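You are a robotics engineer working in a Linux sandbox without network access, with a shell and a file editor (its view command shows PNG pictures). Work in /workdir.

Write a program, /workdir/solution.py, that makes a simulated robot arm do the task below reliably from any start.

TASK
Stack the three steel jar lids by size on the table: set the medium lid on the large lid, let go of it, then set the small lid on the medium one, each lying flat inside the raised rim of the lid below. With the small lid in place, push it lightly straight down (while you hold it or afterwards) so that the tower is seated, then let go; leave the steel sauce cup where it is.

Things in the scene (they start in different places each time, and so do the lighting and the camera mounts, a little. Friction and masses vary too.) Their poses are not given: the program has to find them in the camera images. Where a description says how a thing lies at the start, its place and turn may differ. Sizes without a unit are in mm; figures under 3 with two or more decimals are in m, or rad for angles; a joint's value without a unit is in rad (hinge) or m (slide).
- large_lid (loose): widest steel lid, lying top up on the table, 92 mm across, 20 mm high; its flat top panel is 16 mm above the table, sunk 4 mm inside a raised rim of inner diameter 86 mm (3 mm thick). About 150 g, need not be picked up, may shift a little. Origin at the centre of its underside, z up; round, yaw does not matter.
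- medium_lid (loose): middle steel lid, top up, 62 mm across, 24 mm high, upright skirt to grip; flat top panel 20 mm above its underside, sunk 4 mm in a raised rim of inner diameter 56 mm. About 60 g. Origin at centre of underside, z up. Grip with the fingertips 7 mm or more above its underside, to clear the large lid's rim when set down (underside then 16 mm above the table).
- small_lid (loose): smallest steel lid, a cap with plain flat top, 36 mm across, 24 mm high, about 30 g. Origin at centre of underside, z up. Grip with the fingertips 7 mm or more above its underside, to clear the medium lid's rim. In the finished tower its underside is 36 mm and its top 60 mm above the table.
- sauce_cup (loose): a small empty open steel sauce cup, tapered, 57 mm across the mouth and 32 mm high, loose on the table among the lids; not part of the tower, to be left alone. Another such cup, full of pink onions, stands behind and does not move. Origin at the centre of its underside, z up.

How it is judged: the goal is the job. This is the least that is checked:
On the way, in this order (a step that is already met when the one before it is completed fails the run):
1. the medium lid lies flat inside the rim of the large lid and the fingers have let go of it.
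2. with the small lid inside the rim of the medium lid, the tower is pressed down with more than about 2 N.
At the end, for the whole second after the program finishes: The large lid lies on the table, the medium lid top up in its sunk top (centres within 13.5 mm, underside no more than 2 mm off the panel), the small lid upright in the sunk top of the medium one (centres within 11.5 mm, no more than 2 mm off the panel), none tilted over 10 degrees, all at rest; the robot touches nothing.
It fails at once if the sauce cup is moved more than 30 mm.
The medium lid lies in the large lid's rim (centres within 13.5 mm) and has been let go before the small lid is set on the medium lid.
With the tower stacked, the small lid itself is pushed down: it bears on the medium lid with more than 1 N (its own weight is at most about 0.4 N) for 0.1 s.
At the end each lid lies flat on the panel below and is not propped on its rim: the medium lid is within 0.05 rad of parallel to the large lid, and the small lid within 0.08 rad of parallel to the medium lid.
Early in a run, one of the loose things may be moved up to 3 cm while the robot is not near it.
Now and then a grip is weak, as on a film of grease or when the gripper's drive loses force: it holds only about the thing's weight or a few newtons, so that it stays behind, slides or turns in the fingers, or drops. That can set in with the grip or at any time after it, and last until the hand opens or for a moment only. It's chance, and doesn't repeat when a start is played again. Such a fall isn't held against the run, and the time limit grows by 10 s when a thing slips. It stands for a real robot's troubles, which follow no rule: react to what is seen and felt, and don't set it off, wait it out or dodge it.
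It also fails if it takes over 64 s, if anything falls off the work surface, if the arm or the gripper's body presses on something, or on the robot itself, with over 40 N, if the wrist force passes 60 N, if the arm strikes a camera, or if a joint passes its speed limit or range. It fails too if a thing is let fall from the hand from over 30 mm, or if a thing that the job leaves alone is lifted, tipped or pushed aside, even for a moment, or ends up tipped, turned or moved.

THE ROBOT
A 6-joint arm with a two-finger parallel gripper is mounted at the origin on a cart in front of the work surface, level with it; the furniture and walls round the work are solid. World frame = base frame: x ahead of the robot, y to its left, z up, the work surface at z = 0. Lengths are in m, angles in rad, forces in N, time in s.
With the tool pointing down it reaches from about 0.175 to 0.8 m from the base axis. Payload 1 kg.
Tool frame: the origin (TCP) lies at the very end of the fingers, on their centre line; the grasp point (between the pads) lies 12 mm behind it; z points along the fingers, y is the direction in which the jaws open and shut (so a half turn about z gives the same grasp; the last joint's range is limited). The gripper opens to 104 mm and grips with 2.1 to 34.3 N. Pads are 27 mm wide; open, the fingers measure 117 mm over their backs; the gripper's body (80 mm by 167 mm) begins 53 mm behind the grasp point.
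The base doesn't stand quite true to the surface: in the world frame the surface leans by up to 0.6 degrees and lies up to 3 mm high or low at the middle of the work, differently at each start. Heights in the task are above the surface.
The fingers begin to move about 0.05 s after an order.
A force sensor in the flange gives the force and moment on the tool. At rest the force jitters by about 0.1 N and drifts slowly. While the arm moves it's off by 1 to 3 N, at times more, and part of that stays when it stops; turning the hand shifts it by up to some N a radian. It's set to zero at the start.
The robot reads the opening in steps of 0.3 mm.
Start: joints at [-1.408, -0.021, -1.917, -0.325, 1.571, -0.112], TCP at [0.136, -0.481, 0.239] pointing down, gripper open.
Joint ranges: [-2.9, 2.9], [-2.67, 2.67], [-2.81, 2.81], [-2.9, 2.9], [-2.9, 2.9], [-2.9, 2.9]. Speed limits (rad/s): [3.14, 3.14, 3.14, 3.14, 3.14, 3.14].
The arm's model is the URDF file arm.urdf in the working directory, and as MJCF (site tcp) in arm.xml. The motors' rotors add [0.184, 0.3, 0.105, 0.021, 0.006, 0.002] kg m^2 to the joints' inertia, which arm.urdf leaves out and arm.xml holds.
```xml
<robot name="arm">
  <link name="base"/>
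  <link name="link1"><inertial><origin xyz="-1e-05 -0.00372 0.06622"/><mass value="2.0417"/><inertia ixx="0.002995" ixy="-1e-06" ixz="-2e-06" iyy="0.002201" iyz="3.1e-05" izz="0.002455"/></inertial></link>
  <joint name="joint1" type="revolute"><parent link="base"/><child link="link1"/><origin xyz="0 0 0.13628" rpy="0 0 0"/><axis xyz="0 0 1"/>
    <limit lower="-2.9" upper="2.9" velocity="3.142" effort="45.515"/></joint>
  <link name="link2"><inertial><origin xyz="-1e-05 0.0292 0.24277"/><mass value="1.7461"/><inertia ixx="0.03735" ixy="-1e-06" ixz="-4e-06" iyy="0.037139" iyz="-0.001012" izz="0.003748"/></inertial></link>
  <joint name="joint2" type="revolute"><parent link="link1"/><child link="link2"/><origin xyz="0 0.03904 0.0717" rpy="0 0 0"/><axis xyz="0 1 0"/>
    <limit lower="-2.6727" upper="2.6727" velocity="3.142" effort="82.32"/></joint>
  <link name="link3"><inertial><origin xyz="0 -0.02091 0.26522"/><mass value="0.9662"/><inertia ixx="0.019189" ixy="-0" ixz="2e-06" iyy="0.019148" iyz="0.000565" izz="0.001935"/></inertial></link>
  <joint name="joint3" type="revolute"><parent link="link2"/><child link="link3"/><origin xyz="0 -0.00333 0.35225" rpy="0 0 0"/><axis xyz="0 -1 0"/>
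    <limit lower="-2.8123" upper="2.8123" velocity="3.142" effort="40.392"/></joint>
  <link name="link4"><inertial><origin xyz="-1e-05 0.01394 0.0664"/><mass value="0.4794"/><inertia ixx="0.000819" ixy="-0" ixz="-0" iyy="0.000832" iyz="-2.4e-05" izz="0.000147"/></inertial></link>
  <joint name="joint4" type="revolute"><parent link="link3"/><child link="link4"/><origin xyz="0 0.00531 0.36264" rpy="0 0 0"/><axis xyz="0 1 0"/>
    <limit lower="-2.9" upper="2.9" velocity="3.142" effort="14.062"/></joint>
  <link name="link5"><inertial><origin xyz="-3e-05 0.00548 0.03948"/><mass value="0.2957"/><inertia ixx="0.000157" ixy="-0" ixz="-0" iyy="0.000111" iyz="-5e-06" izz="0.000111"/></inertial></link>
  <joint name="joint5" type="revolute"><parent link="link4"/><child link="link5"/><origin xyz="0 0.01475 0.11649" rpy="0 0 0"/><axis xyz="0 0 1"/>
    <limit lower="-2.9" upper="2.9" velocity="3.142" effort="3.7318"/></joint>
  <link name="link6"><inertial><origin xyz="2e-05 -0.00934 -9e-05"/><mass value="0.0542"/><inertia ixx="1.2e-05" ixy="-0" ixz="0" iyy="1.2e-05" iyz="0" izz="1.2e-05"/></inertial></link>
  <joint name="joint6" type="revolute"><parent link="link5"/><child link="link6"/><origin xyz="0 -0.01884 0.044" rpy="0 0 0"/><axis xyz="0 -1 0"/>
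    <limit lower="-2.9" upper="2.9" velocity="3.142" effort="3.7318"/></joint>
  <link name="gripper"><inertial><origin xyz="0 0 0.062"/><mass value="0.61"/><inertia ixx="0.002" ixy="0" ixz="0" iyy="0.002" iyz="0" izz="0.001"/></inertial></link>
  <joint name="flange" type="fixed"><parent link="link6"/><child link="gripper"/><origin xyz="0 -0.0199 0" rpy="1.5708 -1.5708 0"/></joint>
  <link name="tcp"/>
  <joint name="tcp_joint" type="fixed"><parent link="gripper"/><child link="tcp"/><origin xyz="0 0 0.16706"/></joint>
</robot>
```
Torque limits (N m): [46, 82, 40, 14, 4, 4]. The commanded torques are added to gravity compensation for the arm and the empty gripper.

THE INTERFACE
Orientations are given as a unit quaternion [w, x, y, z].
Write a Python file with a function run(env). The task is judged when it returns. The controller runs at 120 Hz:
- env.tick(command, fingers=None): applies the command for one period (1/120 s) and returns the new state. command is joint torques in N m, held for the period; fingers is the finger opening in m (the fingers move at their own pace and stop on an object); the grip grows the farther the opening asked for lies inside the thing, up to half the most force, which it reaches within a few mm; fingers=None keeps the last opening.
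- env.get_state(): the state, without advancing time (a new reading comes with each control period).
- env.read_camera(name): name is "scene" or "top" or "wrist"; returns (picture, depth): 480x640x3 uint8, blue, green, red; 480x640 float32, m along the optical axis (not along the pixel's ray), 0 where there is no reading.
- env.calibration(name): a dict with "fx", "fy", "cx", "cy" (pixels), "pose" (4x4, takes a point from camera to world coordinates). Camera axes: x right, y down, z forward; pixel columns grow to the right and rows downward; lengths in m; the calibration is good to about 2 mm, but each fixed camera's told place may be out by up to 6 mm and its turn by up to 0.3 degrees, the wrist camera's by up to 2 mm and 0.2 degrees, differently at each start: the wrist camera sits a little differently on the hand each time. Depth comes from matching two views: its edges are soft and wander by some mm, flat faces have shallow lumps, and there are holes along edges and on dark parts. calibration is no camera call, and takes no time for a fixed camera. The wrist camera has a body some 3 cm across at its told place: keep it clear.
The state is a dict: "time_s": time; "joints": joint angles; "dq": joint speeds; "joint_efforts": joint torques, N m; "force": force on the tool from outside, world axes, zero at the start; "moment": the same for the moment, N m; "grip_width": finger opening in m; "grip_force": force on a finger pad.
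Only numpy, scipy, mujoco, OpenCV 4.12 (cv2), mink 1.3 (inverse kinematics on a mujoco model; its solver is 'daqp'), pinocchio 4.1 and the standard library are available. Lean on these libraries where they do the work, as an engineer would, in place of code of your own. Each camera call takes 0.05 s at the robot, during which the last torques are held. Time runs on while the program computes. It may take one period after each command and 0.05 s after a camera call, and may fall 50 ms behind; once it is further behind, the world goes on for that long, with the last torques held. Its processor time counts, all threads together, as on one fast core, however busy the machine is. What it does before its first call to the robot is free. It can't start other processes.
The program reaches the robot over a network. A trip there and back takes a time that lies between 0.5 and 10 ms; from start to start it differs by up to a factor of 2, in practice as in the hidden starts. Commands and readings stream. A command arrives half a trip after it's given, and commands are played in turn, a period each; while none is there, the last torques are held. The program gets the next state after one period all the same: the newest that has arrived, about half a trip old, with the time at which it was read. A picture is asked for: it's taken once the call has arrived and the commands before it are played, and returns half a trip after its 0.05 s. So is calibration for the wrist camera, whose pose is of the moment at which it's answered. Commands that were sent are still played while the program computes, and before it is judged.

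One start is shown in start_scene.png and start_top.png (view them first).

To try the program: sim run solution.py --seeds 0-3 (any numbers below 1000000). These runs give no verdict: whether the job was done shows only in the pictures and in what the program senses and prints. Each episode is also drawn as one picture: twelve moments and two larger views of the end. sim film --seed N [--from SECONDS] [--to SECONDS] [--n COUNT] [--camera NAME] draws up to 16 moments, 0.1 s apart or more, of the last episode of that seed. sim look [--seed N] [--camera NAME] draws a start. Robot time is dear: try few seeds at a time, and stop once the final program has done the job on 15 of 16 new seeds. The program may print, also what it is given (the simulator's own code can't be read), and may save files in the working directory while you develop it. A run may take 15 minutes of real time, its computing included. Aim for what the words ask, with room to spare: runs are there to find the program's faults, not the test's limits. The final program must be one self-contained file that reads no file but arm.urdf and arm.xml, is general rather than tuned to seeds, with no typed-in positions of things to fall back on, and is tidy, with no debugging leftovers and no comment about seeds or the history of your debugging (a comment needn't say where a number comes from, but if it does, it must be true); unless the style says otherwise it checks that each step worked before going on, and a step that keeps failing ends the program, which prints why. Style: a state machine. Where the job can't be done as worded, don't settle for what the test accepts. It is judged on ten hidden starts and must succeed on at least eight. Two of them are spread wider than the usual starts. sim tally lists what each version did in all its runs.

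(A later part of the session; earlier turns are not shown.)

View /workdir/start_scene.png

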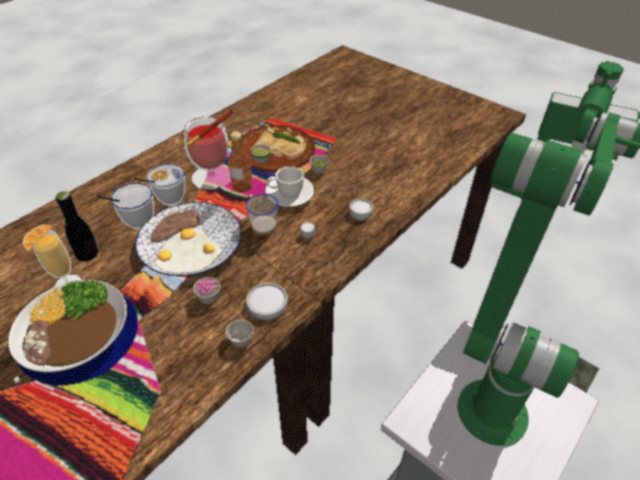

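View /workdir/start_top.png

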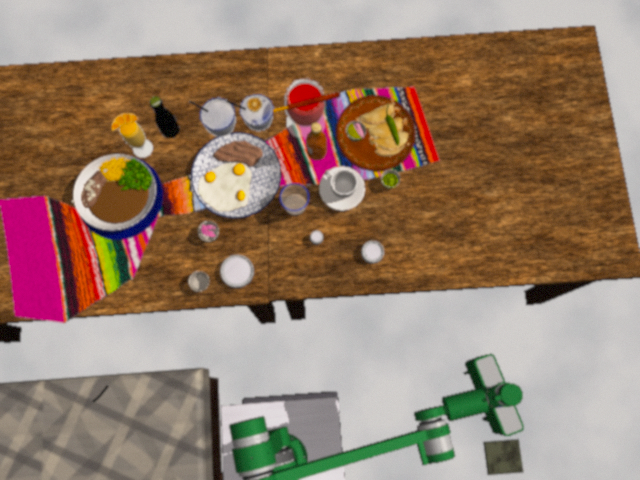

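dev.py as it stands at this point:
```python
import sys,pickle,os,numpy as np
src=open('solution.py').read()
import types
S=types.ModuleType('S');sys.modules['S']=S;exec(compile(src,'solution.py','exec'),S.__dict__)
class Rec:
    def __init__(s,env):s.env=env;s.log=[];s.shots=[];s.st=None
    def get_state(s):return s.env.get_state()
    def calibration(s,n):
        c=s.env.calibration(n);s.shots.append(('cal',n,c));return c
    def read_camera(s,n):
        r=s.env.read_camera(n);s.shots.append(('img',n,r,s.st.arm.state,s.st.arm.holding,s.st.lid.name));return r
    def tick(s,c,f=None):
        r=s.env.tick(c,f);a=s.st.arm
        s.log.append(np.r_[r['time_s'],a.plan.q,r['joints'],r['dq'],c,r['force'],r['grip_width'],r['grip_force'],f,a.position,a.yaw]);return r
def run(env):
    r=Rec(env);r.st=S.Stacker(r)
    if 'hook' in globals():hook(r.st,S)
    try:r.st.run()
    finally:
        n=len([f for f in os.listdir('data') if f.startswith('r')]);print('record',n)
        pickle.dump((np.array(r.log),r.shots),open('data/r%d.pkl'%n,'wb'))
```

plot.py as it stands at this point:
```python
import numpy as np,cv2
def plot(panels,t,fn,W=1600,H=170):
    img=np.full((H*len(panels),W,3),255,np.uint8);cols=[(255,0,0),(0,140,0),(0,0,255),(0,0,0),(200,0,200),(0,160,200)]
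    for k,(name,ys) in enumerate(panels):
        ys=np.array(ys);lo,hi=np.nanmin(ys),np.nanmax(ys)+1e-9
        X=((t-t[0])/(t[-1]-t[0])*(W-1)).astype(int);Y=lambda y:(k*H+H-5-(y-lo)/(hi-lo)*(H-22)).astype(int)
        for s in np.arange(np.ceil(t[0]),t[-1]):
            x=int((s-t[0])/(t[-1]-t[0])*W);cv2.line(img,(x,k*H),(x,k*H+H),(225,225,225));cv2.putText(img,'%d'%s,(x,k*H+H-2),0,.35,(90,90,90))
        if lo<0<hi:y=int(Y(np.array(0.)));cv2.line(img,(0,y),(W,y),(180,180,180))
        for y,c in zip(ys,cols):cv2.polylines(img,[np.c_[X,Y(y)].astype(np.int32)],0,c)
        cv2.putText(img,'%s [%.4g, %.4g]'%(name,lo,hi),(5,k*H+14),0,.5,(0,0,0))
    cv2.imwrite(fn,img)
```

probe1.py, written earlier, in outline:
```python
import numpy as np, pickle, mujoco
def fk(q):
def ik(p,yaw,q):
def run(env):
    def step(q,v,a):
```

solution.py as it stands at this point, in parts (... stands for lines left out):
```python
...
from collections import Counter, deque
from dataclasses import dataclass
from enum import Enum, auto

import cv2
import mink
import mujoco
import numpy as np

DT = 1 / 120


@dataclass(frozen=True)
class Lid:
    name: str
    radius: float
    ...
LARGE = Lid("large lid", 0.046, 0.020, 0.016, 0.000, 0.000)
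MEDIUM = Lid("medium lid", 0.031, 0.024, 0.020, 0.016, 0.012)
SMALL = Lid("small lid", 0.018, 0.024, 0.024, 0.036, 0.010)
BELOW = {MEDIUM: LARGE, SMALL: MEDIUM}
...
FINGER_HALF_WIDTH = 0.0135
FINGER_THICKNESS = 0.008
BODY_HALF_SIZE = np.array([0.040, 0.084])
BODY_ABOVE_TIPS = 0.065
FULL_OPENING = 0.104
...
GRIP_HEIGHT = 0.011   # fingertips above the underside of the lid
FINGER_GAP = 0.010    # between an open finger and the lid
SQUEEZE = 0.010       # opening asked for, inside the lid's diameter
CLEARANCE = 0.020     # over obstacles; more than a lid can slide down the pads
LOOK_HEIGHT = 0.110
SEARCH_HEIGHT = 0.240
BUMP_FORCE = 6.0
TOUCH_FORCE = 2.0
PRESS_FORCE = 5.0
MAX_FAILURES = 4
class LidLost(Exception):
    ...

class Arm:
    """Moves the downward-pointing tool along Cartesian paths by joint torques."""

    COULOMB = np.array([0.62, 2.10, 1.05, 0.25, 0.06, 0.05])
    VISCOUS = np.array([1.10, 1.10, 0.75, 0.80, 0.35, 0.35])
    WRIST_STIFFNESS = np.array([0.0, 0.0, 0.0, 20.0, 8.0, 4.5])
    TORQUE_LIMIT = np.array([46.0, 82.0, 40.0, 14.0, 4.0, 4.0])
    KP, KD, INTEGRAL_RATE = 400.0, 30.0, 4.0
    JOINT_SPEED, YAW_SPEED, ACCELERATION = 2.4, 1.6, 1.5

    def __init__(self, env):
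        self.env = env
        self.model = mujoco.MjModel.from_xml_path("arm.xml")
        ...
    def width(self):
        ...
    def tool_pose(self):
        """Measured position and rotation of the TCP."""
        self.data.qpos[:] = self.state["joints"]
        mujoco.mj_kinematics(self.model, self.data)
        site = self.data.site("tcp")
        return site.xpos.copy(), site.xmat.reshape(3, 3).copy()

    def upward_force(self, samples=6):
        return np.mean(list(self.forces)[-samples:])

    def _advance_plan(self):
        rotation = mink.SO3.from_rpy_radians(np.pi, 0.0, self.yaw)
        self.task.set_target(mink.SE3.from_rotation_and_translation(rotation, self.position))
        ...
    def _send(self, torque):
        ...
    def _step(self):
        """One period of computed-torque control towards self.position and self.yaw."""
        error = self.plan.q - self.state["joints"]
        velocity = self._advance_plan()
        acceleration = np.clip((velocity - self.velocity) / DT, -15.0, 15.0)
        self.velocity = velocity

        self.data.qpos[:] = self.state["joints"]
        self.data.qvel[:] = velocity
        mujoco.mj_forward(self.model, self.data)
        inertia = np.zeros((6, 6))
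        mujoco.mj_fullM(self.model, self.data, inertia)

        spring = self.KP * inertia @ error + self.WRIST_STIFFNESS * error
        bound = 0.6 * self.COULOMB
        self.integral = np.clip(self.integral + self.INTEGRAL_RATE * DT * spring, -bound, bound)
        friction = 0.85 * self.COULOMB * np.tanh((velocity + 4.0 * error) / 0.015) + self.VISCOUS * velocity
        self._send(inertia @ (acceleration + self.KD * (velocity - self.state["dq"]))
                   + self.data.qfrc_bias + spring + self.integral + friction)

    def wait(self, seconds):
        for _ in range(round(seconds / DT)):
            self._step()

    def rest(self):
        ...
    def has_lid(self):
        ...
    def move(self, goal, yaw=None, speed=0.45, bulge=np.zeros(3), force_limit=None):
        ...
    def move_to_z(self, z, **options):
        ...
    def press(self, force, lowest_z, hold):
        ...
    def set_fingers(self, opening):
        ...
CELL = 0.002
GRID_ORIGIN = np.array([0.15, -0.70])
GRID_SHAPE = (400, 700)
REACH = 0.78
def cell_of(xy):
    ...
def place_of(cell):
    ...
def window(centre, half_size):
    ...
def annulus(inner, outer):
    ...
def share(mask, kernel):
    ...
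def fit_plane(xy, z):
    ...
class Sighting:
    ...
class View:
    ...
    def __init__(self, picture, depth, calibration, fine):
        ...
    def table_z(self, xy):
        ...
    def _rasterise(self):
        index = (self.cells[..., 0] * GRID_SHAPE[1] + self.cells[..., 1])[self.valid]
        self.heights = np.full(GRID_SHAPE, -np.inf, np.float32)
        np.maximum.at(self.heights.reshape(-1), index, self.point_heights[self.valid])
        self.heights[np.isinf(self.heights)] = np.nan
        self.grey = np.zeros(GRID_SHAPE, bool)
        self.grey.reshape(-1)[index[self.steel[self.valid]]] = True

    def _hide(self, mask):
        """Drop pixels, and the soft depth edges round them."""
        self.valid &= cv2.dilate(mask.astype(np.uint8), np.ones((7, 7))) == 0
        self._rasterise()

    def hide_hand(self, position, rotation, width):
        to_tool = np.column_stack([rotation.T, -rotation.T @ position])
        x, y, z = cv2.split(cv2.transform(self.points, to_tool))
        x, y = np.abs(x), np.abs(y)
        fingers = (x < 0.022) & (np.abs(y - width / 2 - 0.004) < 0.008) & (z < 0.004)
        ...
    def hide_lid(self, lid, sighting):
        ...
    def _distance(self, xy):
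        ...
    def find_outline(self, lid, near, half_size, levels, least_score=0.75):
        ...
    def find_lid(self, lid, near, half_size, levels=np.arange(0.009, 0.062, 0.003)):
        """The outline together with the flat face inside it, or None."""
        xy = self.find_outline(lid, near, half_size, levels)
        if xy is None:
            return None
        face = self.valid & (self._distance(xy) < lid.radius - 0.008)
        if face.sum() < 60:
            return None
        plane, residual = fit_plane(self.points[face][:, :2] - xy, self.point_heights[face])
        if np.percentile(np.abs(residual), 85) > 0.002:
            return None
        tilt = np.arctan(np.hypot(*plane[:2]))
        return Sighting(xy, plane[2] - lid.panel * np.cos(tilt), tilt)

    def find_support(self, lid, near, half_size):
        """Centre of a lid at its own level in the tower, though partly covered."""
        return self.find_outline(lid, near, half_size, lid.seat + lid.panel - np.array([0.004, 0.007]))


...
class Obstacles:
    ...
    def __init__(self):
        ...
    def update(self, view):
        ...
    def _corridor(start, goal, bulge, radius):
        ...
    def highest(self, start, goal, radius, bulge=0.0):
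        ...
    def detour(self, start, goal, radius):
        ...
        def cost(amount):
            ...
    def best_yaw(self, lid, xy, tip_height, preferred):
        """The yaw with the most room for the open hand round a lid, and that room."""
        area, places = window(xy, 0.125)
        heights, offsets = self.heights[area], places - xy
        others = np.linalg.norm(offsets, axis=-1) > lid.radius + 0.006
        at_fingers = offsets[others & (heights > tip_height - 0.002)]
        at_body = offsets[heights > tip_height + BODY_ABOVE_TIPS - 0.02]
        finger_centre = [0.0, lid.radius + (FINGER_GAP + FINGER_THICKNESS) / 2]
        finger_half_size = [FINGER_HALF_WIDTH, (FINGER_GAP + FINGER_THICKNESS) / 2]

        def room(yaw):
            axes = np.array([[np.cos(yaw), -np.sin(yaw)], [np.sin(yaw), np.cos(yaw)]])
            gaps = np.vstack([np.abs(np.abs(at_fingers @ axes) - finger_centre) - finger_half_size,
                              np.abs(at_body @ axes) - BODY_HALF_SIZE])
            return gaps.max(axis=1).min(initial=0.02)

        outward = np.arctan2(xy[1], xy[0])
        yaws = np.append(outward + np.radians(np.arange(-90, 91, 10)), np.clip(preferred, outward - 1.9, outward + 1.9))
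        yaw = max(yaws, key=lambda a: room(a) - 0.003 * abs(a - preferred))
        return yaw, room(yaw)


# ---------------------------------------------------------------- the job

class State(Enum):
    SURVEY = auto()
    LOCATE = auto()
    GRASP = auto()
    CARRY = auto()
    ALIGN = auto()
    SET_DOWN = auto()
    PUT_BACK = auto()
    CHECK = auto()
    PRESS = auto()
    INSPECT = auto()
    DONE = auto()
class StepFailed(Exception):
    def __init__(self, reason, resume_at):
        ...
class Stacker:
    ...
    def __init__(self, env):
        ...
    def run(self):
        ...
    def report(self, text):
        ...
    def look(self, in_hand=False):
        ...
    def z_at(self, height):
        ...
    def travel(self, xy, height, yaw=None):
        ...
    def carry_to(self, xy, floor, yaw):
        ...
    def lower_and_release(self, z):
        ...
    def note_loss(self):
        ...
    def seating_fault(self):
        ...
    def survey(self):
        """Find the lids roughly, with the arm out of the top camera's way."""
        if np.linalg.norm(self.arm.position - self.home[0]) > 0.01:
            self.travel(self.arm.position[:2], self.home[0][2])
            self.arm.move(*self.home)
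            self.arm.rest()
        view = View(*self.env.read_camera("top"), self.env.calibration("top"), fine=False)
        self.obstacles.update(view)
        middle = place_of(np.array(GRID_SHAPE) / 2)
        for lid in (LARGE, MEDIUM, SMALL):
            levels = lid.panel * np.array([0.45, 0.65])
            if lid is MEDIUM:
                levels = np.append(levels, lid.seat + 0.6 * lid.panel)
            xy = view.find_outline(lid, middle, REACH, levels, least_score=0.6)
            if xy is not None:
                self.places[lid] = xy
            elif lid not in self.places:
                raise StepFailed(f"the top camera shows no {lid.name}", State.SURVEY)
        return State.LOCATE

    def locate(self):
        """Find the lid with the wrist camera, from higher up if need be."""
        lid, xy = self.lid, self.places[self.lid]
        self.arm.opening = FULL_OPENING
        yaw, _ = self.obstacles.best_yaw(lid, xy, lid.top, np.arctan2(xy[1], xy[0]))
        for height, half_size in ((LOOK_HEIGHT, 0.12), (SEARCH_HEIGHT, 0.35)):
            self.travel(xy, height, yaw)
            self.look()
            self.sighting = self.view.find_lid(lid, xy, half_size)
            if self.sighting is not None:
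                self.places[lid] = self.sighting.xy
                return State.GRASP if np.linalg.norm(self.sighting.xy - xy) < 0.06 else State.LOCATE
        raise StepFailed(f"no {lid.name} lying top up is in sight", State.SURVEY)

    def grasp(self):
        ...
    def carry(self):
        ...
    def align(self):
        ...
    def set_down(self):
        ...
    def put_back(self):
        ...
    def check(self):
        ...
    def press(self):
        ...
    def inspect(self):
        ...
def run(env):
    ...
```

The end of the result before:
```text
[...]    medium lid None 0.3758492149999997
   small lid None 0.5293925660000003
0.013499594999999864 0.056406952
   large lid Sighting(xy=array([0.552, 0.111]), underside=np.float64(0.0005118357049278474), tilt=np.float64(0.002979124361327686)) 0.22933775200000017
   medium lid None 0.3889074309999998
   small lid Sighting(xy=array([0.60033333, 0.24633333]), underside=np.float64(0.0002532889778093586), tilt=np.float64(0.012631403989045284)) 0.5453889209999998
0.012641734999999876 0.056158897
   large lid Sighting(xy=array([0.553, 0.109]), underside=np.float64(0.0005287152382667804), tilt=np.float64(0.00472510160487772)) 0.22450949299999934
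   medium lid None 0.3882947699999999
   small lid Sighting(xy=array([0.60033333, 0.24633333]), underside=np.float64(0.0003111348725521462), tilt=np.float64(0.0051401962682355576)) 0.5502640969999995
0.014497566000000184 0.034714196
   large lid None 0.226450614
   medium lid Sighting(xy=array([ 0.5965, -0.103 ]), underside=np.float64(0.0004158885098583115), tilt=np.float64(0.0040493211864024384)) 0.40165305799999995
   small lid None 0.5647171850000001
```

```bash
cd /workdir; sim run dev.py --seeds 1-2
```

```text
seed 1: ran (39.59 s, 0.33 s of it while the program computed)
  peaks (forces smoothed over 0.04 s; joint_speed as a share of its limit): {'wrist_N': 4.53, 'joint_speed': 0.51}
  printed:
      9.0 s  GRASP failed: the medium lid is no longer where it was
     21.7 s  the medium lid lies 3.2 mm off centre, 0.4 mm off the panel, tilted 0.003 rad
     33.7 s  the small lid lies 4.1 mm off centre, 0.4 mm off the panel, tilted 0.008 rad
     38.0 s  the small lid lies 3.2 mm off centre, 0.5 mm off the panel, tilted 0.009 rad
     38.0 s  the tower is stacked and pressed
    record 1
seed 2: ran (31.32 s, 0.34 s of it while the program computed)
  peaks (forces smoothed over 0.04 s; joint_speed as a share of its limit): {'wrist_N': 4.29, 'joint_speed': 0.45}
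  printed:
     16.7 s  the medium lid lies 3.5 mm off centre, 0.5 mm off the panel, tilted 0.004 rad
     25.5 s  the small lid lies 4.1 mm off centre, 0.5 mm off the panel, tilted 0.002 rad
     29.7 s  the small lid lies 4.1 mm off centre, 0.6 mm off the panel, tilted 0.016 rad
     29.7 s  the tower is stacked and pressed
    record 0
seed 1 drawn, picture: /workdir/pics/film_4_1.png
seed 2 drawn, picture: /workdir/pics/film_4_2.png
2 run
```

View /workdir/pics/film_4_1.png

```bash
cd /workdir; cat > show.py <<'E'
import pickle,sys,numpy as np,cv2
from plot import plot
from probe1 import fk
L,shots=pickle.load(open('data/r%s.pkl'%sys.argv[1],'rb'))
if len(sys.argv)>2:L=L[(L[:,0]>float(sys.argv[2]))&(L[:,0]<float(sys.argv[3]))]
t=L[:,0];P=np.array([fk(q)[0] for q in L[:,7:13]])
plot([('z',[P[:,2],L[:,33]]),('xy',P[:,:2].T),('err mm',1e3*(P-L[:,31:34]).T),('qerr',(L[:,7:13]-L[:,1:7]).T),('tau',L[:,19:25].T),('Fz',[L[:,27]]),('w',[L[:,28],L[:,30]]),('gf',[L[:,29]])],t,'t.png',H=160)
ims=[]
for s in shots:
    if s[0]=='img' and s[1]=='wrist':
        im=cv2.resize(s[2][0][:380],None,fx=.62,fy=.62);cv2.putText(im,'%.1f'%s[3]['time_s'],(5,20),0,.6,(0,255,255),2);ims.append(im)
while len(ims)%4:ims.append(ims[0]*0)
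cv2.imwrite('m.png',np.vstack([np.hstack(ims[i:i+4]) for i in range(0,len(ims),4)]))
E
python show.py 1
```

View /workdir/t.png

View /workdir/m.png

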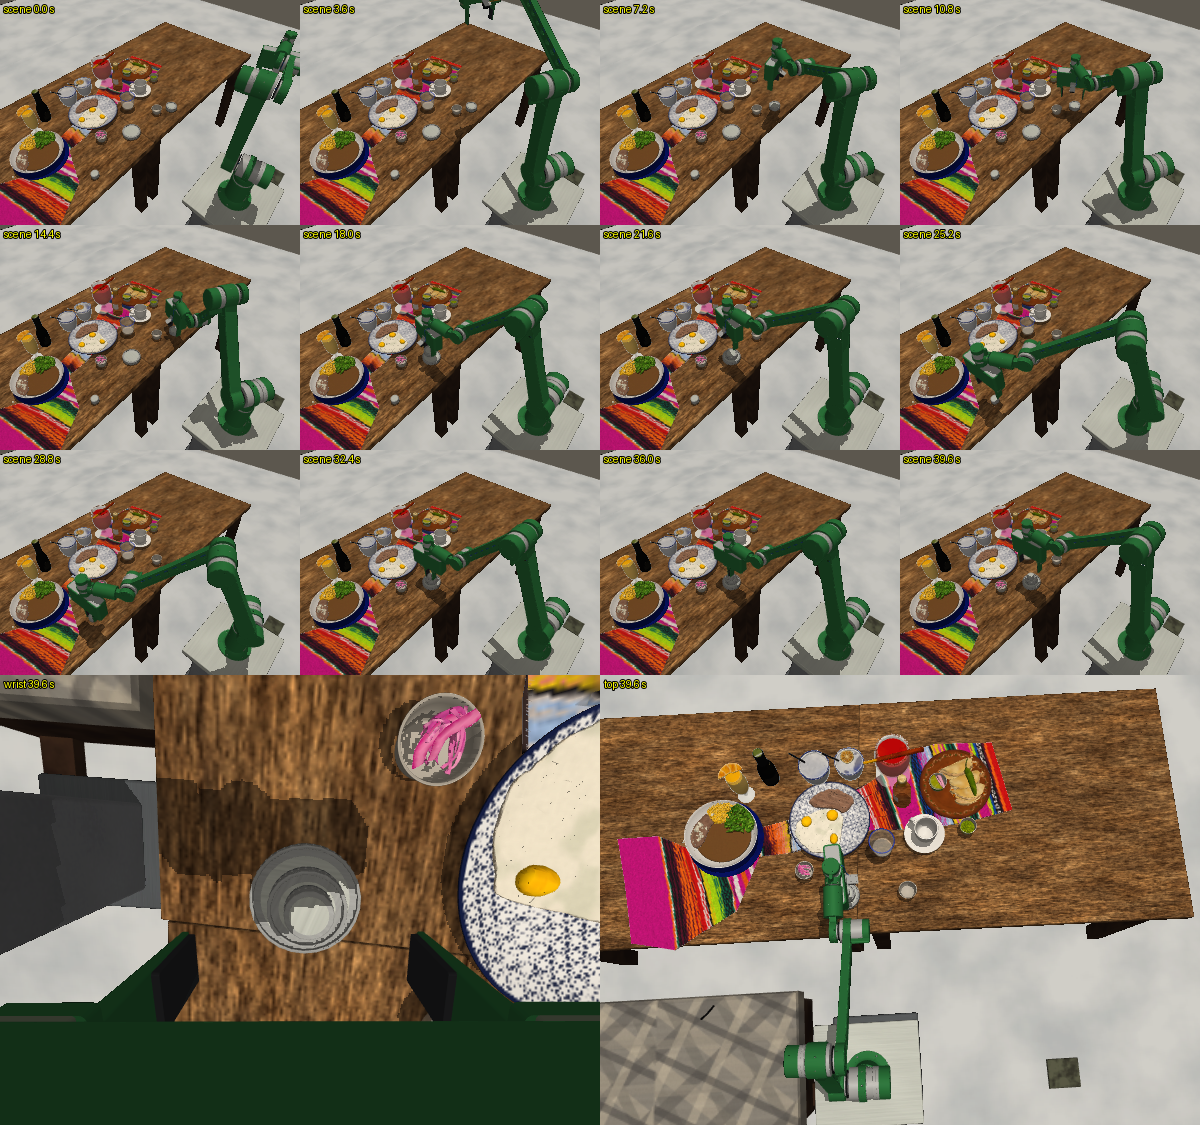

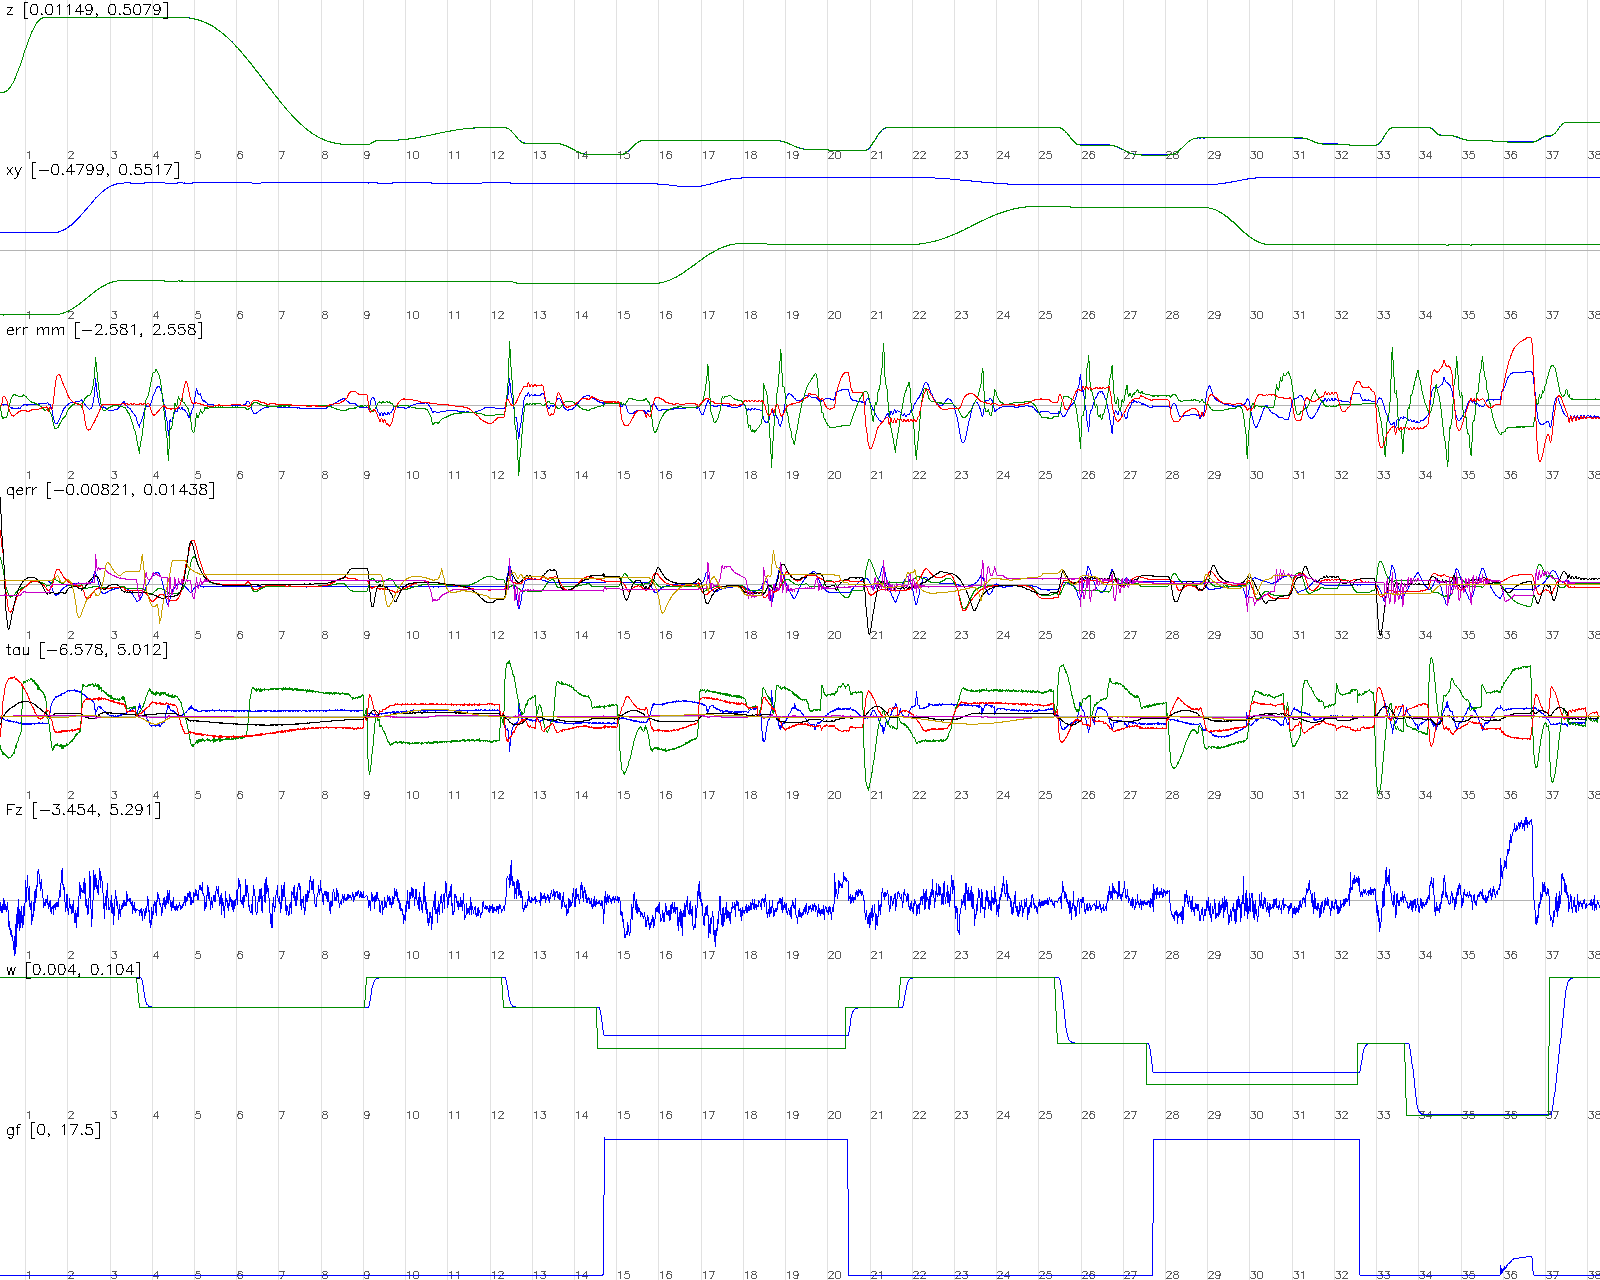

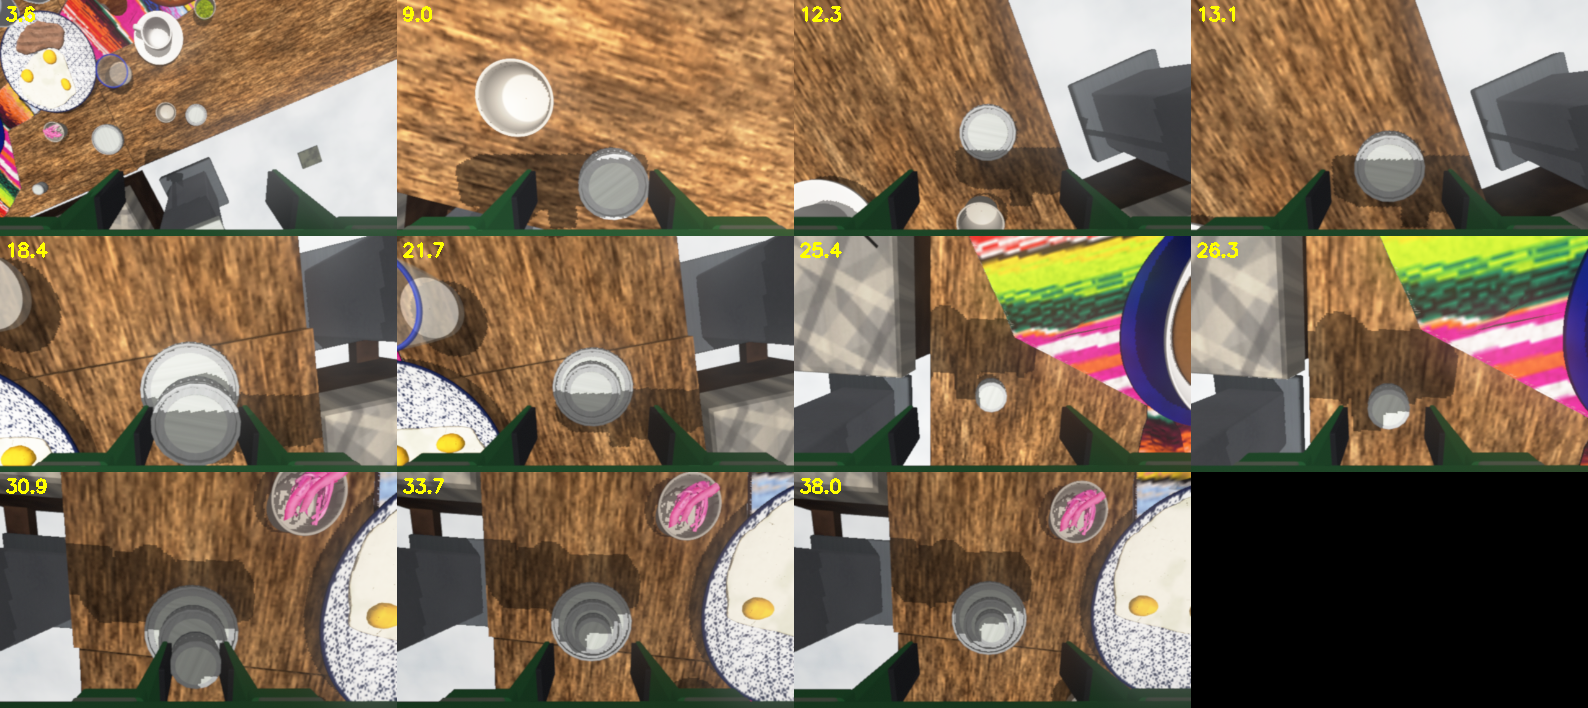

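```bash
cd /workdir; cat > off2.py <<'E'
import pickle,sys,numpy as np,solution as S,cv2
from probe1 import fk
np.set_printoptions(precision=1,suppress=True)
ims=[]
for n in sys.argv[1:]:
  L,shots=pickle.load(open('data/r%s.pkl'%n,'rb'))
  for k,s in enumerate(shots):
    if s[0]!='img' or s[1]!='wrist':continue
    st=s[3];v=S.View(*s[2],shots[k-1][2],fine=True);x,Q,J=fk(st['joints']);v.hide_hand(x,Q,st['grip_width'])
    lid=S.MEDIUM if 'med' in s[5] else S.SMALL;ax=Q[:2,:2]
    def pic():
        a,_=S.window(x[:2],.07);h=v.heights[a][:70,:70];p=cv2.applyColorMap(np.clip(np.nan_to_num(h)/.09*255,0,255).astype('u1'),cv2.COLORMAP_JET);p[np.isnan(h)]=0;ims.append(cv2.resize(p,(350,350),interpolation=0))
    if s[4]:
        tips=x[2]-v.table_z(x[:2]);h=v.find_lid(lid,x[:2],.03,tips+np.arange(-.009,.012,.003));pic();v.hide_lid(lid,h);pic()
        sup=v.find_support(S.BELOW[lid],x[:2],.05)
        print('%.1f'%st['time_s'],lid.name,'held in tool',(h.xy-x[:2])@ax*1e3,'%.1f %.3f'%((tips-h.underside)*1e3,h.tilt),'support',sup*1e3@ax)
    else:
        h=v.find_lid(lid,x[:2],.06);sup=v.find_support(S.BELOW[lid],x[:2],.03)
        print('%.1f'%st['time_s'],lid.name,None if h is None else (h.xy*1e3@ax,(h.xy-x[:2])@ax*1e3),'support',None if sup is None else sup*1e3@ax)
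cv2.imwrite('m.png',np.vstack([np.hstack(ims[i:i+4]) for i in range(0,min(len(ims),16)-3,4)]))
E
python off2.py 0 1
```

View /workdir/m.png

```text
4.3 medium lid (array([603.7,   1.8]), array([-9. ,  3.1])) support None
8.6 medium lid (array([595.6, 105.1]), array([1.1, 1.4])) support None
13.6 medium lid held in tool [ 0.8 -0.1] 11.1 0.002 support [ 552.6 -109.8]
16.7 medium lid (array([ 552.7, -111.8]), array([ 1.5, -0.4])) support [ 550.4 -109.2]
17.8 small lid (array([ 639.1, -115.1]), array([-9.1,  0.8])) support None
18.6 small lid (array([ 610.4, -222.7]), array([-0.3, -1. ])) support None
22.6 small lid held in tool [-1.2 -0.6] 10.9 0.004 support [557.7 -91.8]
25.5 small lid (array([558.9, -92.7]), array([ 0.7, -0.5])) support [554.9 -91.9]
29.7 small lid (array([560. , -92.6]), array([ 1.4, -0.1])) support [555.9 -91.7]
3.6 medium lid (array([555.1,   1.9]), array([2. , 3.2])) support None
9.0 medium lid (array([410.9, 372.4]), array([-15. ,  16.5])) support None
12.3 medium lid (array([  23., -559.]), array([21.6, -3.9])) support None
13.1 medium lid (array([  21.3, -558.2]), array([-0.1,  1.2])) support None
18.4 medium lid held in tool [-0.1 -1.1] 11.1 0.006 support [-167.8 -526.1]
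21.7 medium lid (array([-167.7, -527.7]), array([ 0.2, -3.2])) support [-170.4 -526.1]
25.4 small lid (array([288.8, 514.8]), array([-9.7,  0.7])) support None
26.3 small lid (array([288.1, 515.2]), array([ 0.1, -0.2])) support None
30.9 small lid held in tool [-2.  -1.6] 10.7 0.004 support [  5.1 549.4]
33.7 small lid (array([  6.5, 549.8]), array([ 0.2, -0.7])) support [  2.6 548.5]
38.0 small lid (array([  6.1, 549.8]), array([-0.3,  0.4])) support [  3.2 548.6]
```

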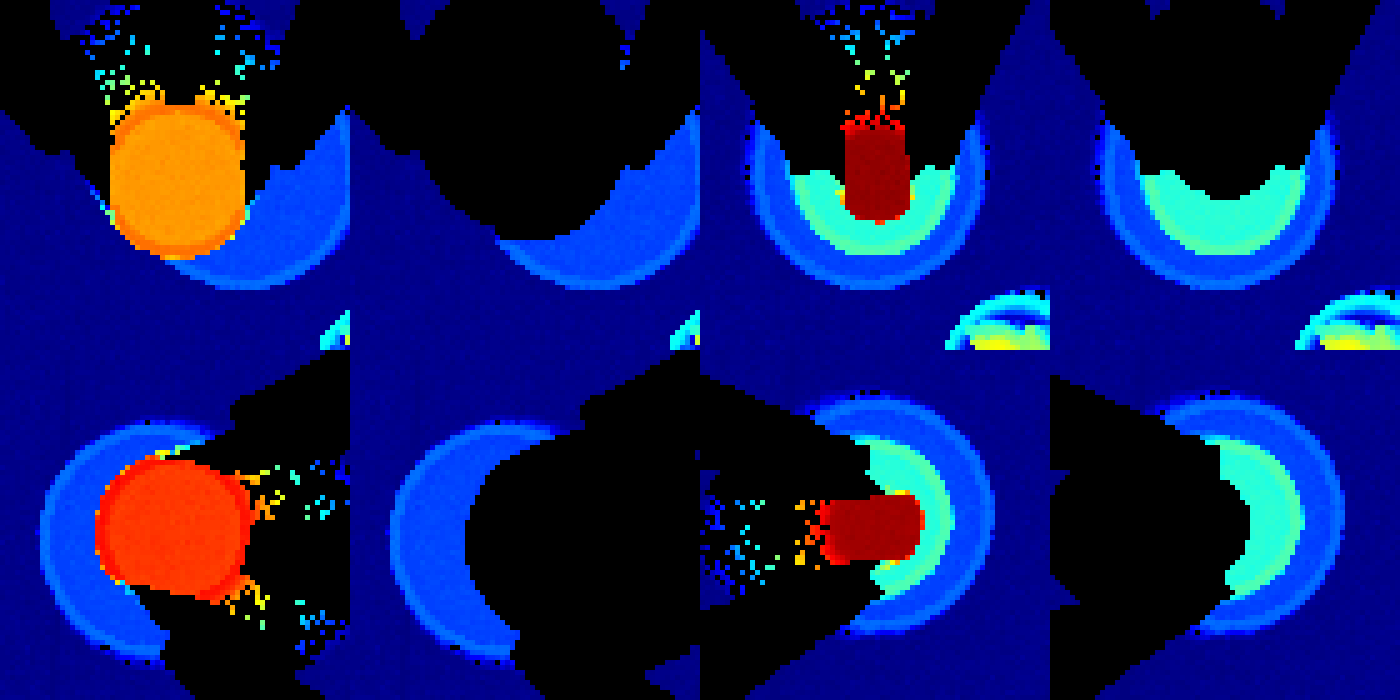

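```bash
cd /workdir; python - <<'E'
s=open('solution.py').read()
def rep(a,b):
    global s
    assert s.count(a)==1,a
    s=s.replace(a,b)
rep("import numpy as np\n","import numpy as np\nfrom scipy.optimize import least_squares\n")
rep('''    TORQUE_LIMIT =''','''    PLAY = np.array([0.0015, 0.0, 0.0, 0.0, 0.003, 0.003])  # gear play that gravity does not take up
    TORQUE_LIMIT =''')
rep('''        spring = self.KP * inertia @ error + self.WRIST_STIFFNESS * error
        bound = 0.6 * self.COULOMB
        self.integral = np.clip(self.integral + self.INTEGRAL_RATE * DT * spring, -bound, bound)
        friction = 0.85 * self.COULOMB * np.tanh((velocity + 4.0 * error) / 0.015) + self.VISCOUS * velocity
        self._send(inertia @ (acceleration + self.KD * (velocity - self.state["dq"]))
                   + self.data.qfrc_bias + spring + self.integral + friction)
''','''        stiffness = self.KP * inertia + np.diag(self.WRIST_STIFFNESS)
        beyond_play = error - np.clip(error, -self.PLAY, self.PLAY)
        bound = 0.6 * self.COULOMB
        self.integral = np.clip(self.integral + self.INTEGRAL_RATE * DT * stiffness @ beyond_play, -bound, bound)
        friction = 0.85 * self.COULOMB * np.tanh((velocity + 4.0 * beyond_play) / 0.015) + self.VISCOUS * velocity
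        self._send(inertia @ (acceleration + self.KD * (velocity - self.state["dq"]))
                   + self.data.qfrc_bias + stiffness @ error + self.integral + friction)
''')
rep('''    def upward_force(''','''    def skeleton(self):
        """Points along the arm, from the base to the TCP."""
        tip, _ = self.tool_pose()
        joints = np.vstack([self.data.xpos, tip])
        return np.linspace(joints[:-1], joints[1:], 8).reshape(-1, 3)

    def upward_force(''')
rep('''    def _hide(self, mask):
        """Drop pixels, and the soft depth edges round them."""
        self.valid &= cv2.dilate(mask.astype(np.uint8), np.ones((7, 7))) == 0
        self._rasterise()
''','''    def _hide(self, mask, margin=3):
        """Drop pixels, and the soft depth edges round them."""
        self.valid &= cv2.dilate(mask.astype(np.uint8), np.ones((2 * margin + 1,) * 2)) == 0
        self._rasterise()

    def hide_arm(self, skeleton):
        mask = self.point_heights > 0.01
        mask[mask] = KDTree(skeleton).query(self.points[mask], distance_upper_bound=0.14)[0] < 0.14
        self._hide(mask, margin=12)
''')
rep("import least_squares\n","import least_squares\nfrom scipy.spatial import KDTree\n")
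rep('''        tilt = np.arctan(np.hypot(*plane[:2]))
        return Sighting(xy, plane[2] - lid.panel * np.cos(tilt), tilt)
''','''        tilt = np.arctan(np.hypot(*plane[:2]))
        face_heights = (self.points[..., :2] - xy) @ plane[:2] + plane[2]
        return Sighting(self._fit_edge(lid, xy, face_heights), plane[2] - lid.panel * np.cos(tilt), tilt)
''')
rep('''        return self.find_outline(lid, near, half_size, lid.seat + lid.panel - np.array([0.004, 0.007]))
''','''        panel = lid.seat + lid.panel
        xy = self.find_outline(lid, near, half_size, [panel - 0.004, panel - 0.007])
        return None if xy is None else self._fit_edge(lid, xy, panel)

    def _fit_edge(self, lid, xy, face_heights):
        """Refine a centre by a circle through the pixels where the lid's face drops away."""
        high = self.point_heights > face_heights - 0.003
        beside_low = cv2.dilate((self.valid & ~high).astype(np.uint8), np.ones((3, 3))) > 0
        edge = self.points[self.valid & high & beside_low & (np.abs(self._distance(xy) - lid.radius) < 0.006)]
        if len(edge) < 30:
            return xy
        return least_squares(lambda centre: np.linalg.norm(edge[:, :2] - centre, axis=1) - lid.radius,
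                             xy, loss="soft_l1", f_scale=0.001).x
''')
rep('''fine=False)
''','''fine=False)
        view.hide_arm(self.arm.skeleton())
''')
rep('''        yaw, _ = self.obstacles.best_yaw(lid, xy, lid.top, np.arctan2(xy[1], xy[0]))
''','''        outward = np.arctan2(xy[1], xy[0])
        yaw = np.clip(self.arm.yaw, outward - 0.5, outward + 0.5)
''')
open('solution.py','w').write(s)
E
python off2.py 0 1; sim run dev.py --seeds 3-6
```

```text
4.3 medium lid (array([604.2,   2.2]), array([-8.5,  3.5])) support None
8.6 medium lid (array([596.3, 104.8]), array([1.7, 1. ])) support None
13.6 medium lid held in tool [ 0.9 -0.6] 11.1 0.002 support [ 551.6 -108.1]
16.7 medium lid (array([ 552.7, -111.7]), array([ 1.5, -0.2])) support [ 551.2 -109.5]
17.8 small lid (array([ 639. , -115.6]), array([-9.2,  0.3])) support None
18.6 small lid (array([ 610. , -222.4]), array([-0.7, -0.7])) support None
22.6 small lid held in tool [-0.4 -0.2] 10.9 0.004 support [556.3 -91.7]
25.5 small lid (array([558.9, -92.6]), array([ 0.6, -0.4])) support [556.2 -92.4]
29.7 small lid (array([559.5, -92.6]), array([ 0.9, -0.2])) support [556.3 -92.1]
3.6 medium lid (array([555.1,   1.8]), array([1.9, 3.2])) support None
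9.0 medium lid (array([410.9, 372.7]), array([-15. ,  16.7])) support None
12.3 medium lid (array([  23.1, -558.7]), array([21.6, -3.6])) support None
13.1 medium lid (array([  21.8, -558.7]), array([0.4, 0.6])) support None
18.4 medium lid held in tool [ 0.4 -2.4] 11.1 0.006 support [-168.8 -525.9]
21.7 medium lid (array([-168. , -527.5]), array([-0.1, -2.9])) support [-169.8 -525.4]
25.4 small lid (array([288.6, 514.5]), array([-9.8,  0.4])) support None
26.3 small lid (array([287.4, 515.3]), array([-0.6, -0.1])) support None
30.9 small lid held in tool [-0.9 -2.7] 10.7 0.004 support [  3.8 549.1]
33.7 small lid (array([  6.3, 549.3]), array([ 0. , -1.2])) support [  4.  548.8]
38.0 small lid (array([  6. , 549.9]), array([-0.4,  0.5])) support [  3.5 548.7]
seed 3: ran (27.16 s, 0.43 s of it while the program computed)
  peaks (forces smoothed over 0.04 s; joint_speed as a share of its limit): {'wrist_N': 4.97, 'joint_speed': 0.42}
  printed:
     12.0 s  the medium lid lies 1.0 mm off centre, 0.4 mm off the panel, tilted 0.004 rad
     21.2 s  the small lid lies 0.4 mm off centre, 0.5 mm off the panel, tilted 0.013 rad
     25.6 s  the small lid lies 1.5 mm off centre, 0.5 mm off the panel, tilted 0.012 rad
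     25.6 s  the tower is stacked and pressed
    record 2
seed 4: ran (26.72 s, 0.42 s of it while the program computed)
  peaks (forces smoothed over 0.04 s; joint_speed as a share of its limit): {'wrist_N': 4.12, 'joint_speed': 0.26}
  printed:
     10.9 s  the medium lid lies 0.9 mm off centre, 0.4 mm off the panel, tilted 0.003 rad
     21.0 s  the small lid lies 0.4 mm off centre, 0.5 mm off the panel, tilted 0.009 rad
     25.1 s  the small lid lies 1.1 mm off centre, 0.5 mm off the panel, tilted 0.001 rad
     25.1 s  the tower is stacked and pressed
    record 3
seed 5: ran (29.71 s, 0.42 s of it while the program computed)
  peaks (forces smoothed over 0.04 s; joint_speed as a share of its limit): {'wrist_N': 4.68, 'joint_speed': 0.27}
  printed:
     11.7 s  the medium lid lies 1.1 mm off centre, 0.3 mm off the panel, tilted 0.004 rad
     23.9 s  the small lid lies 0.9 mm off centre, 0.3 mm off the panel, tilted 0.013 rad
     28.1 s  the small lid lies 1.8 mm off centre, 0.4 mm off the panel, tilted 0.006 rad
     28.1 s  the tower is stacked and pressed
    record 4
seed 6: ran (29.55 s, 0.49 s of it while the program computed)
  peaks (forces smoothed over 0.04 s; joint_speed as a share of its limit): {'wrist_N': 5.49, 'joint_speed': 0.51}
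  printed:
     13.9 s  the medium lid lies 0.8 mm off centre, 0.4 mm off the panel, tilted 0.001 rad
     23.5 s  the small lid lies 1.3 mm off centre, 0.5 mm off the panel, tilted 0.007 rad
     28.0 s  the small lid lies 1.9 mm off centre, 0.4 mm off the panel, tilted 0.006 rad
     28.0 s  the tower is stacked and pressed
    record 5
seed 3 drawn, picture: /workdir/pics/film_8_3.png
seed 4 drawn, picture: /workdir/pics/film_8_4.png
seed 5 drawn, picture: /workdir/pics/film_8_5.png
seed 6 drawn, picture: /workdir/pics/film_8_6.png
4 run
```

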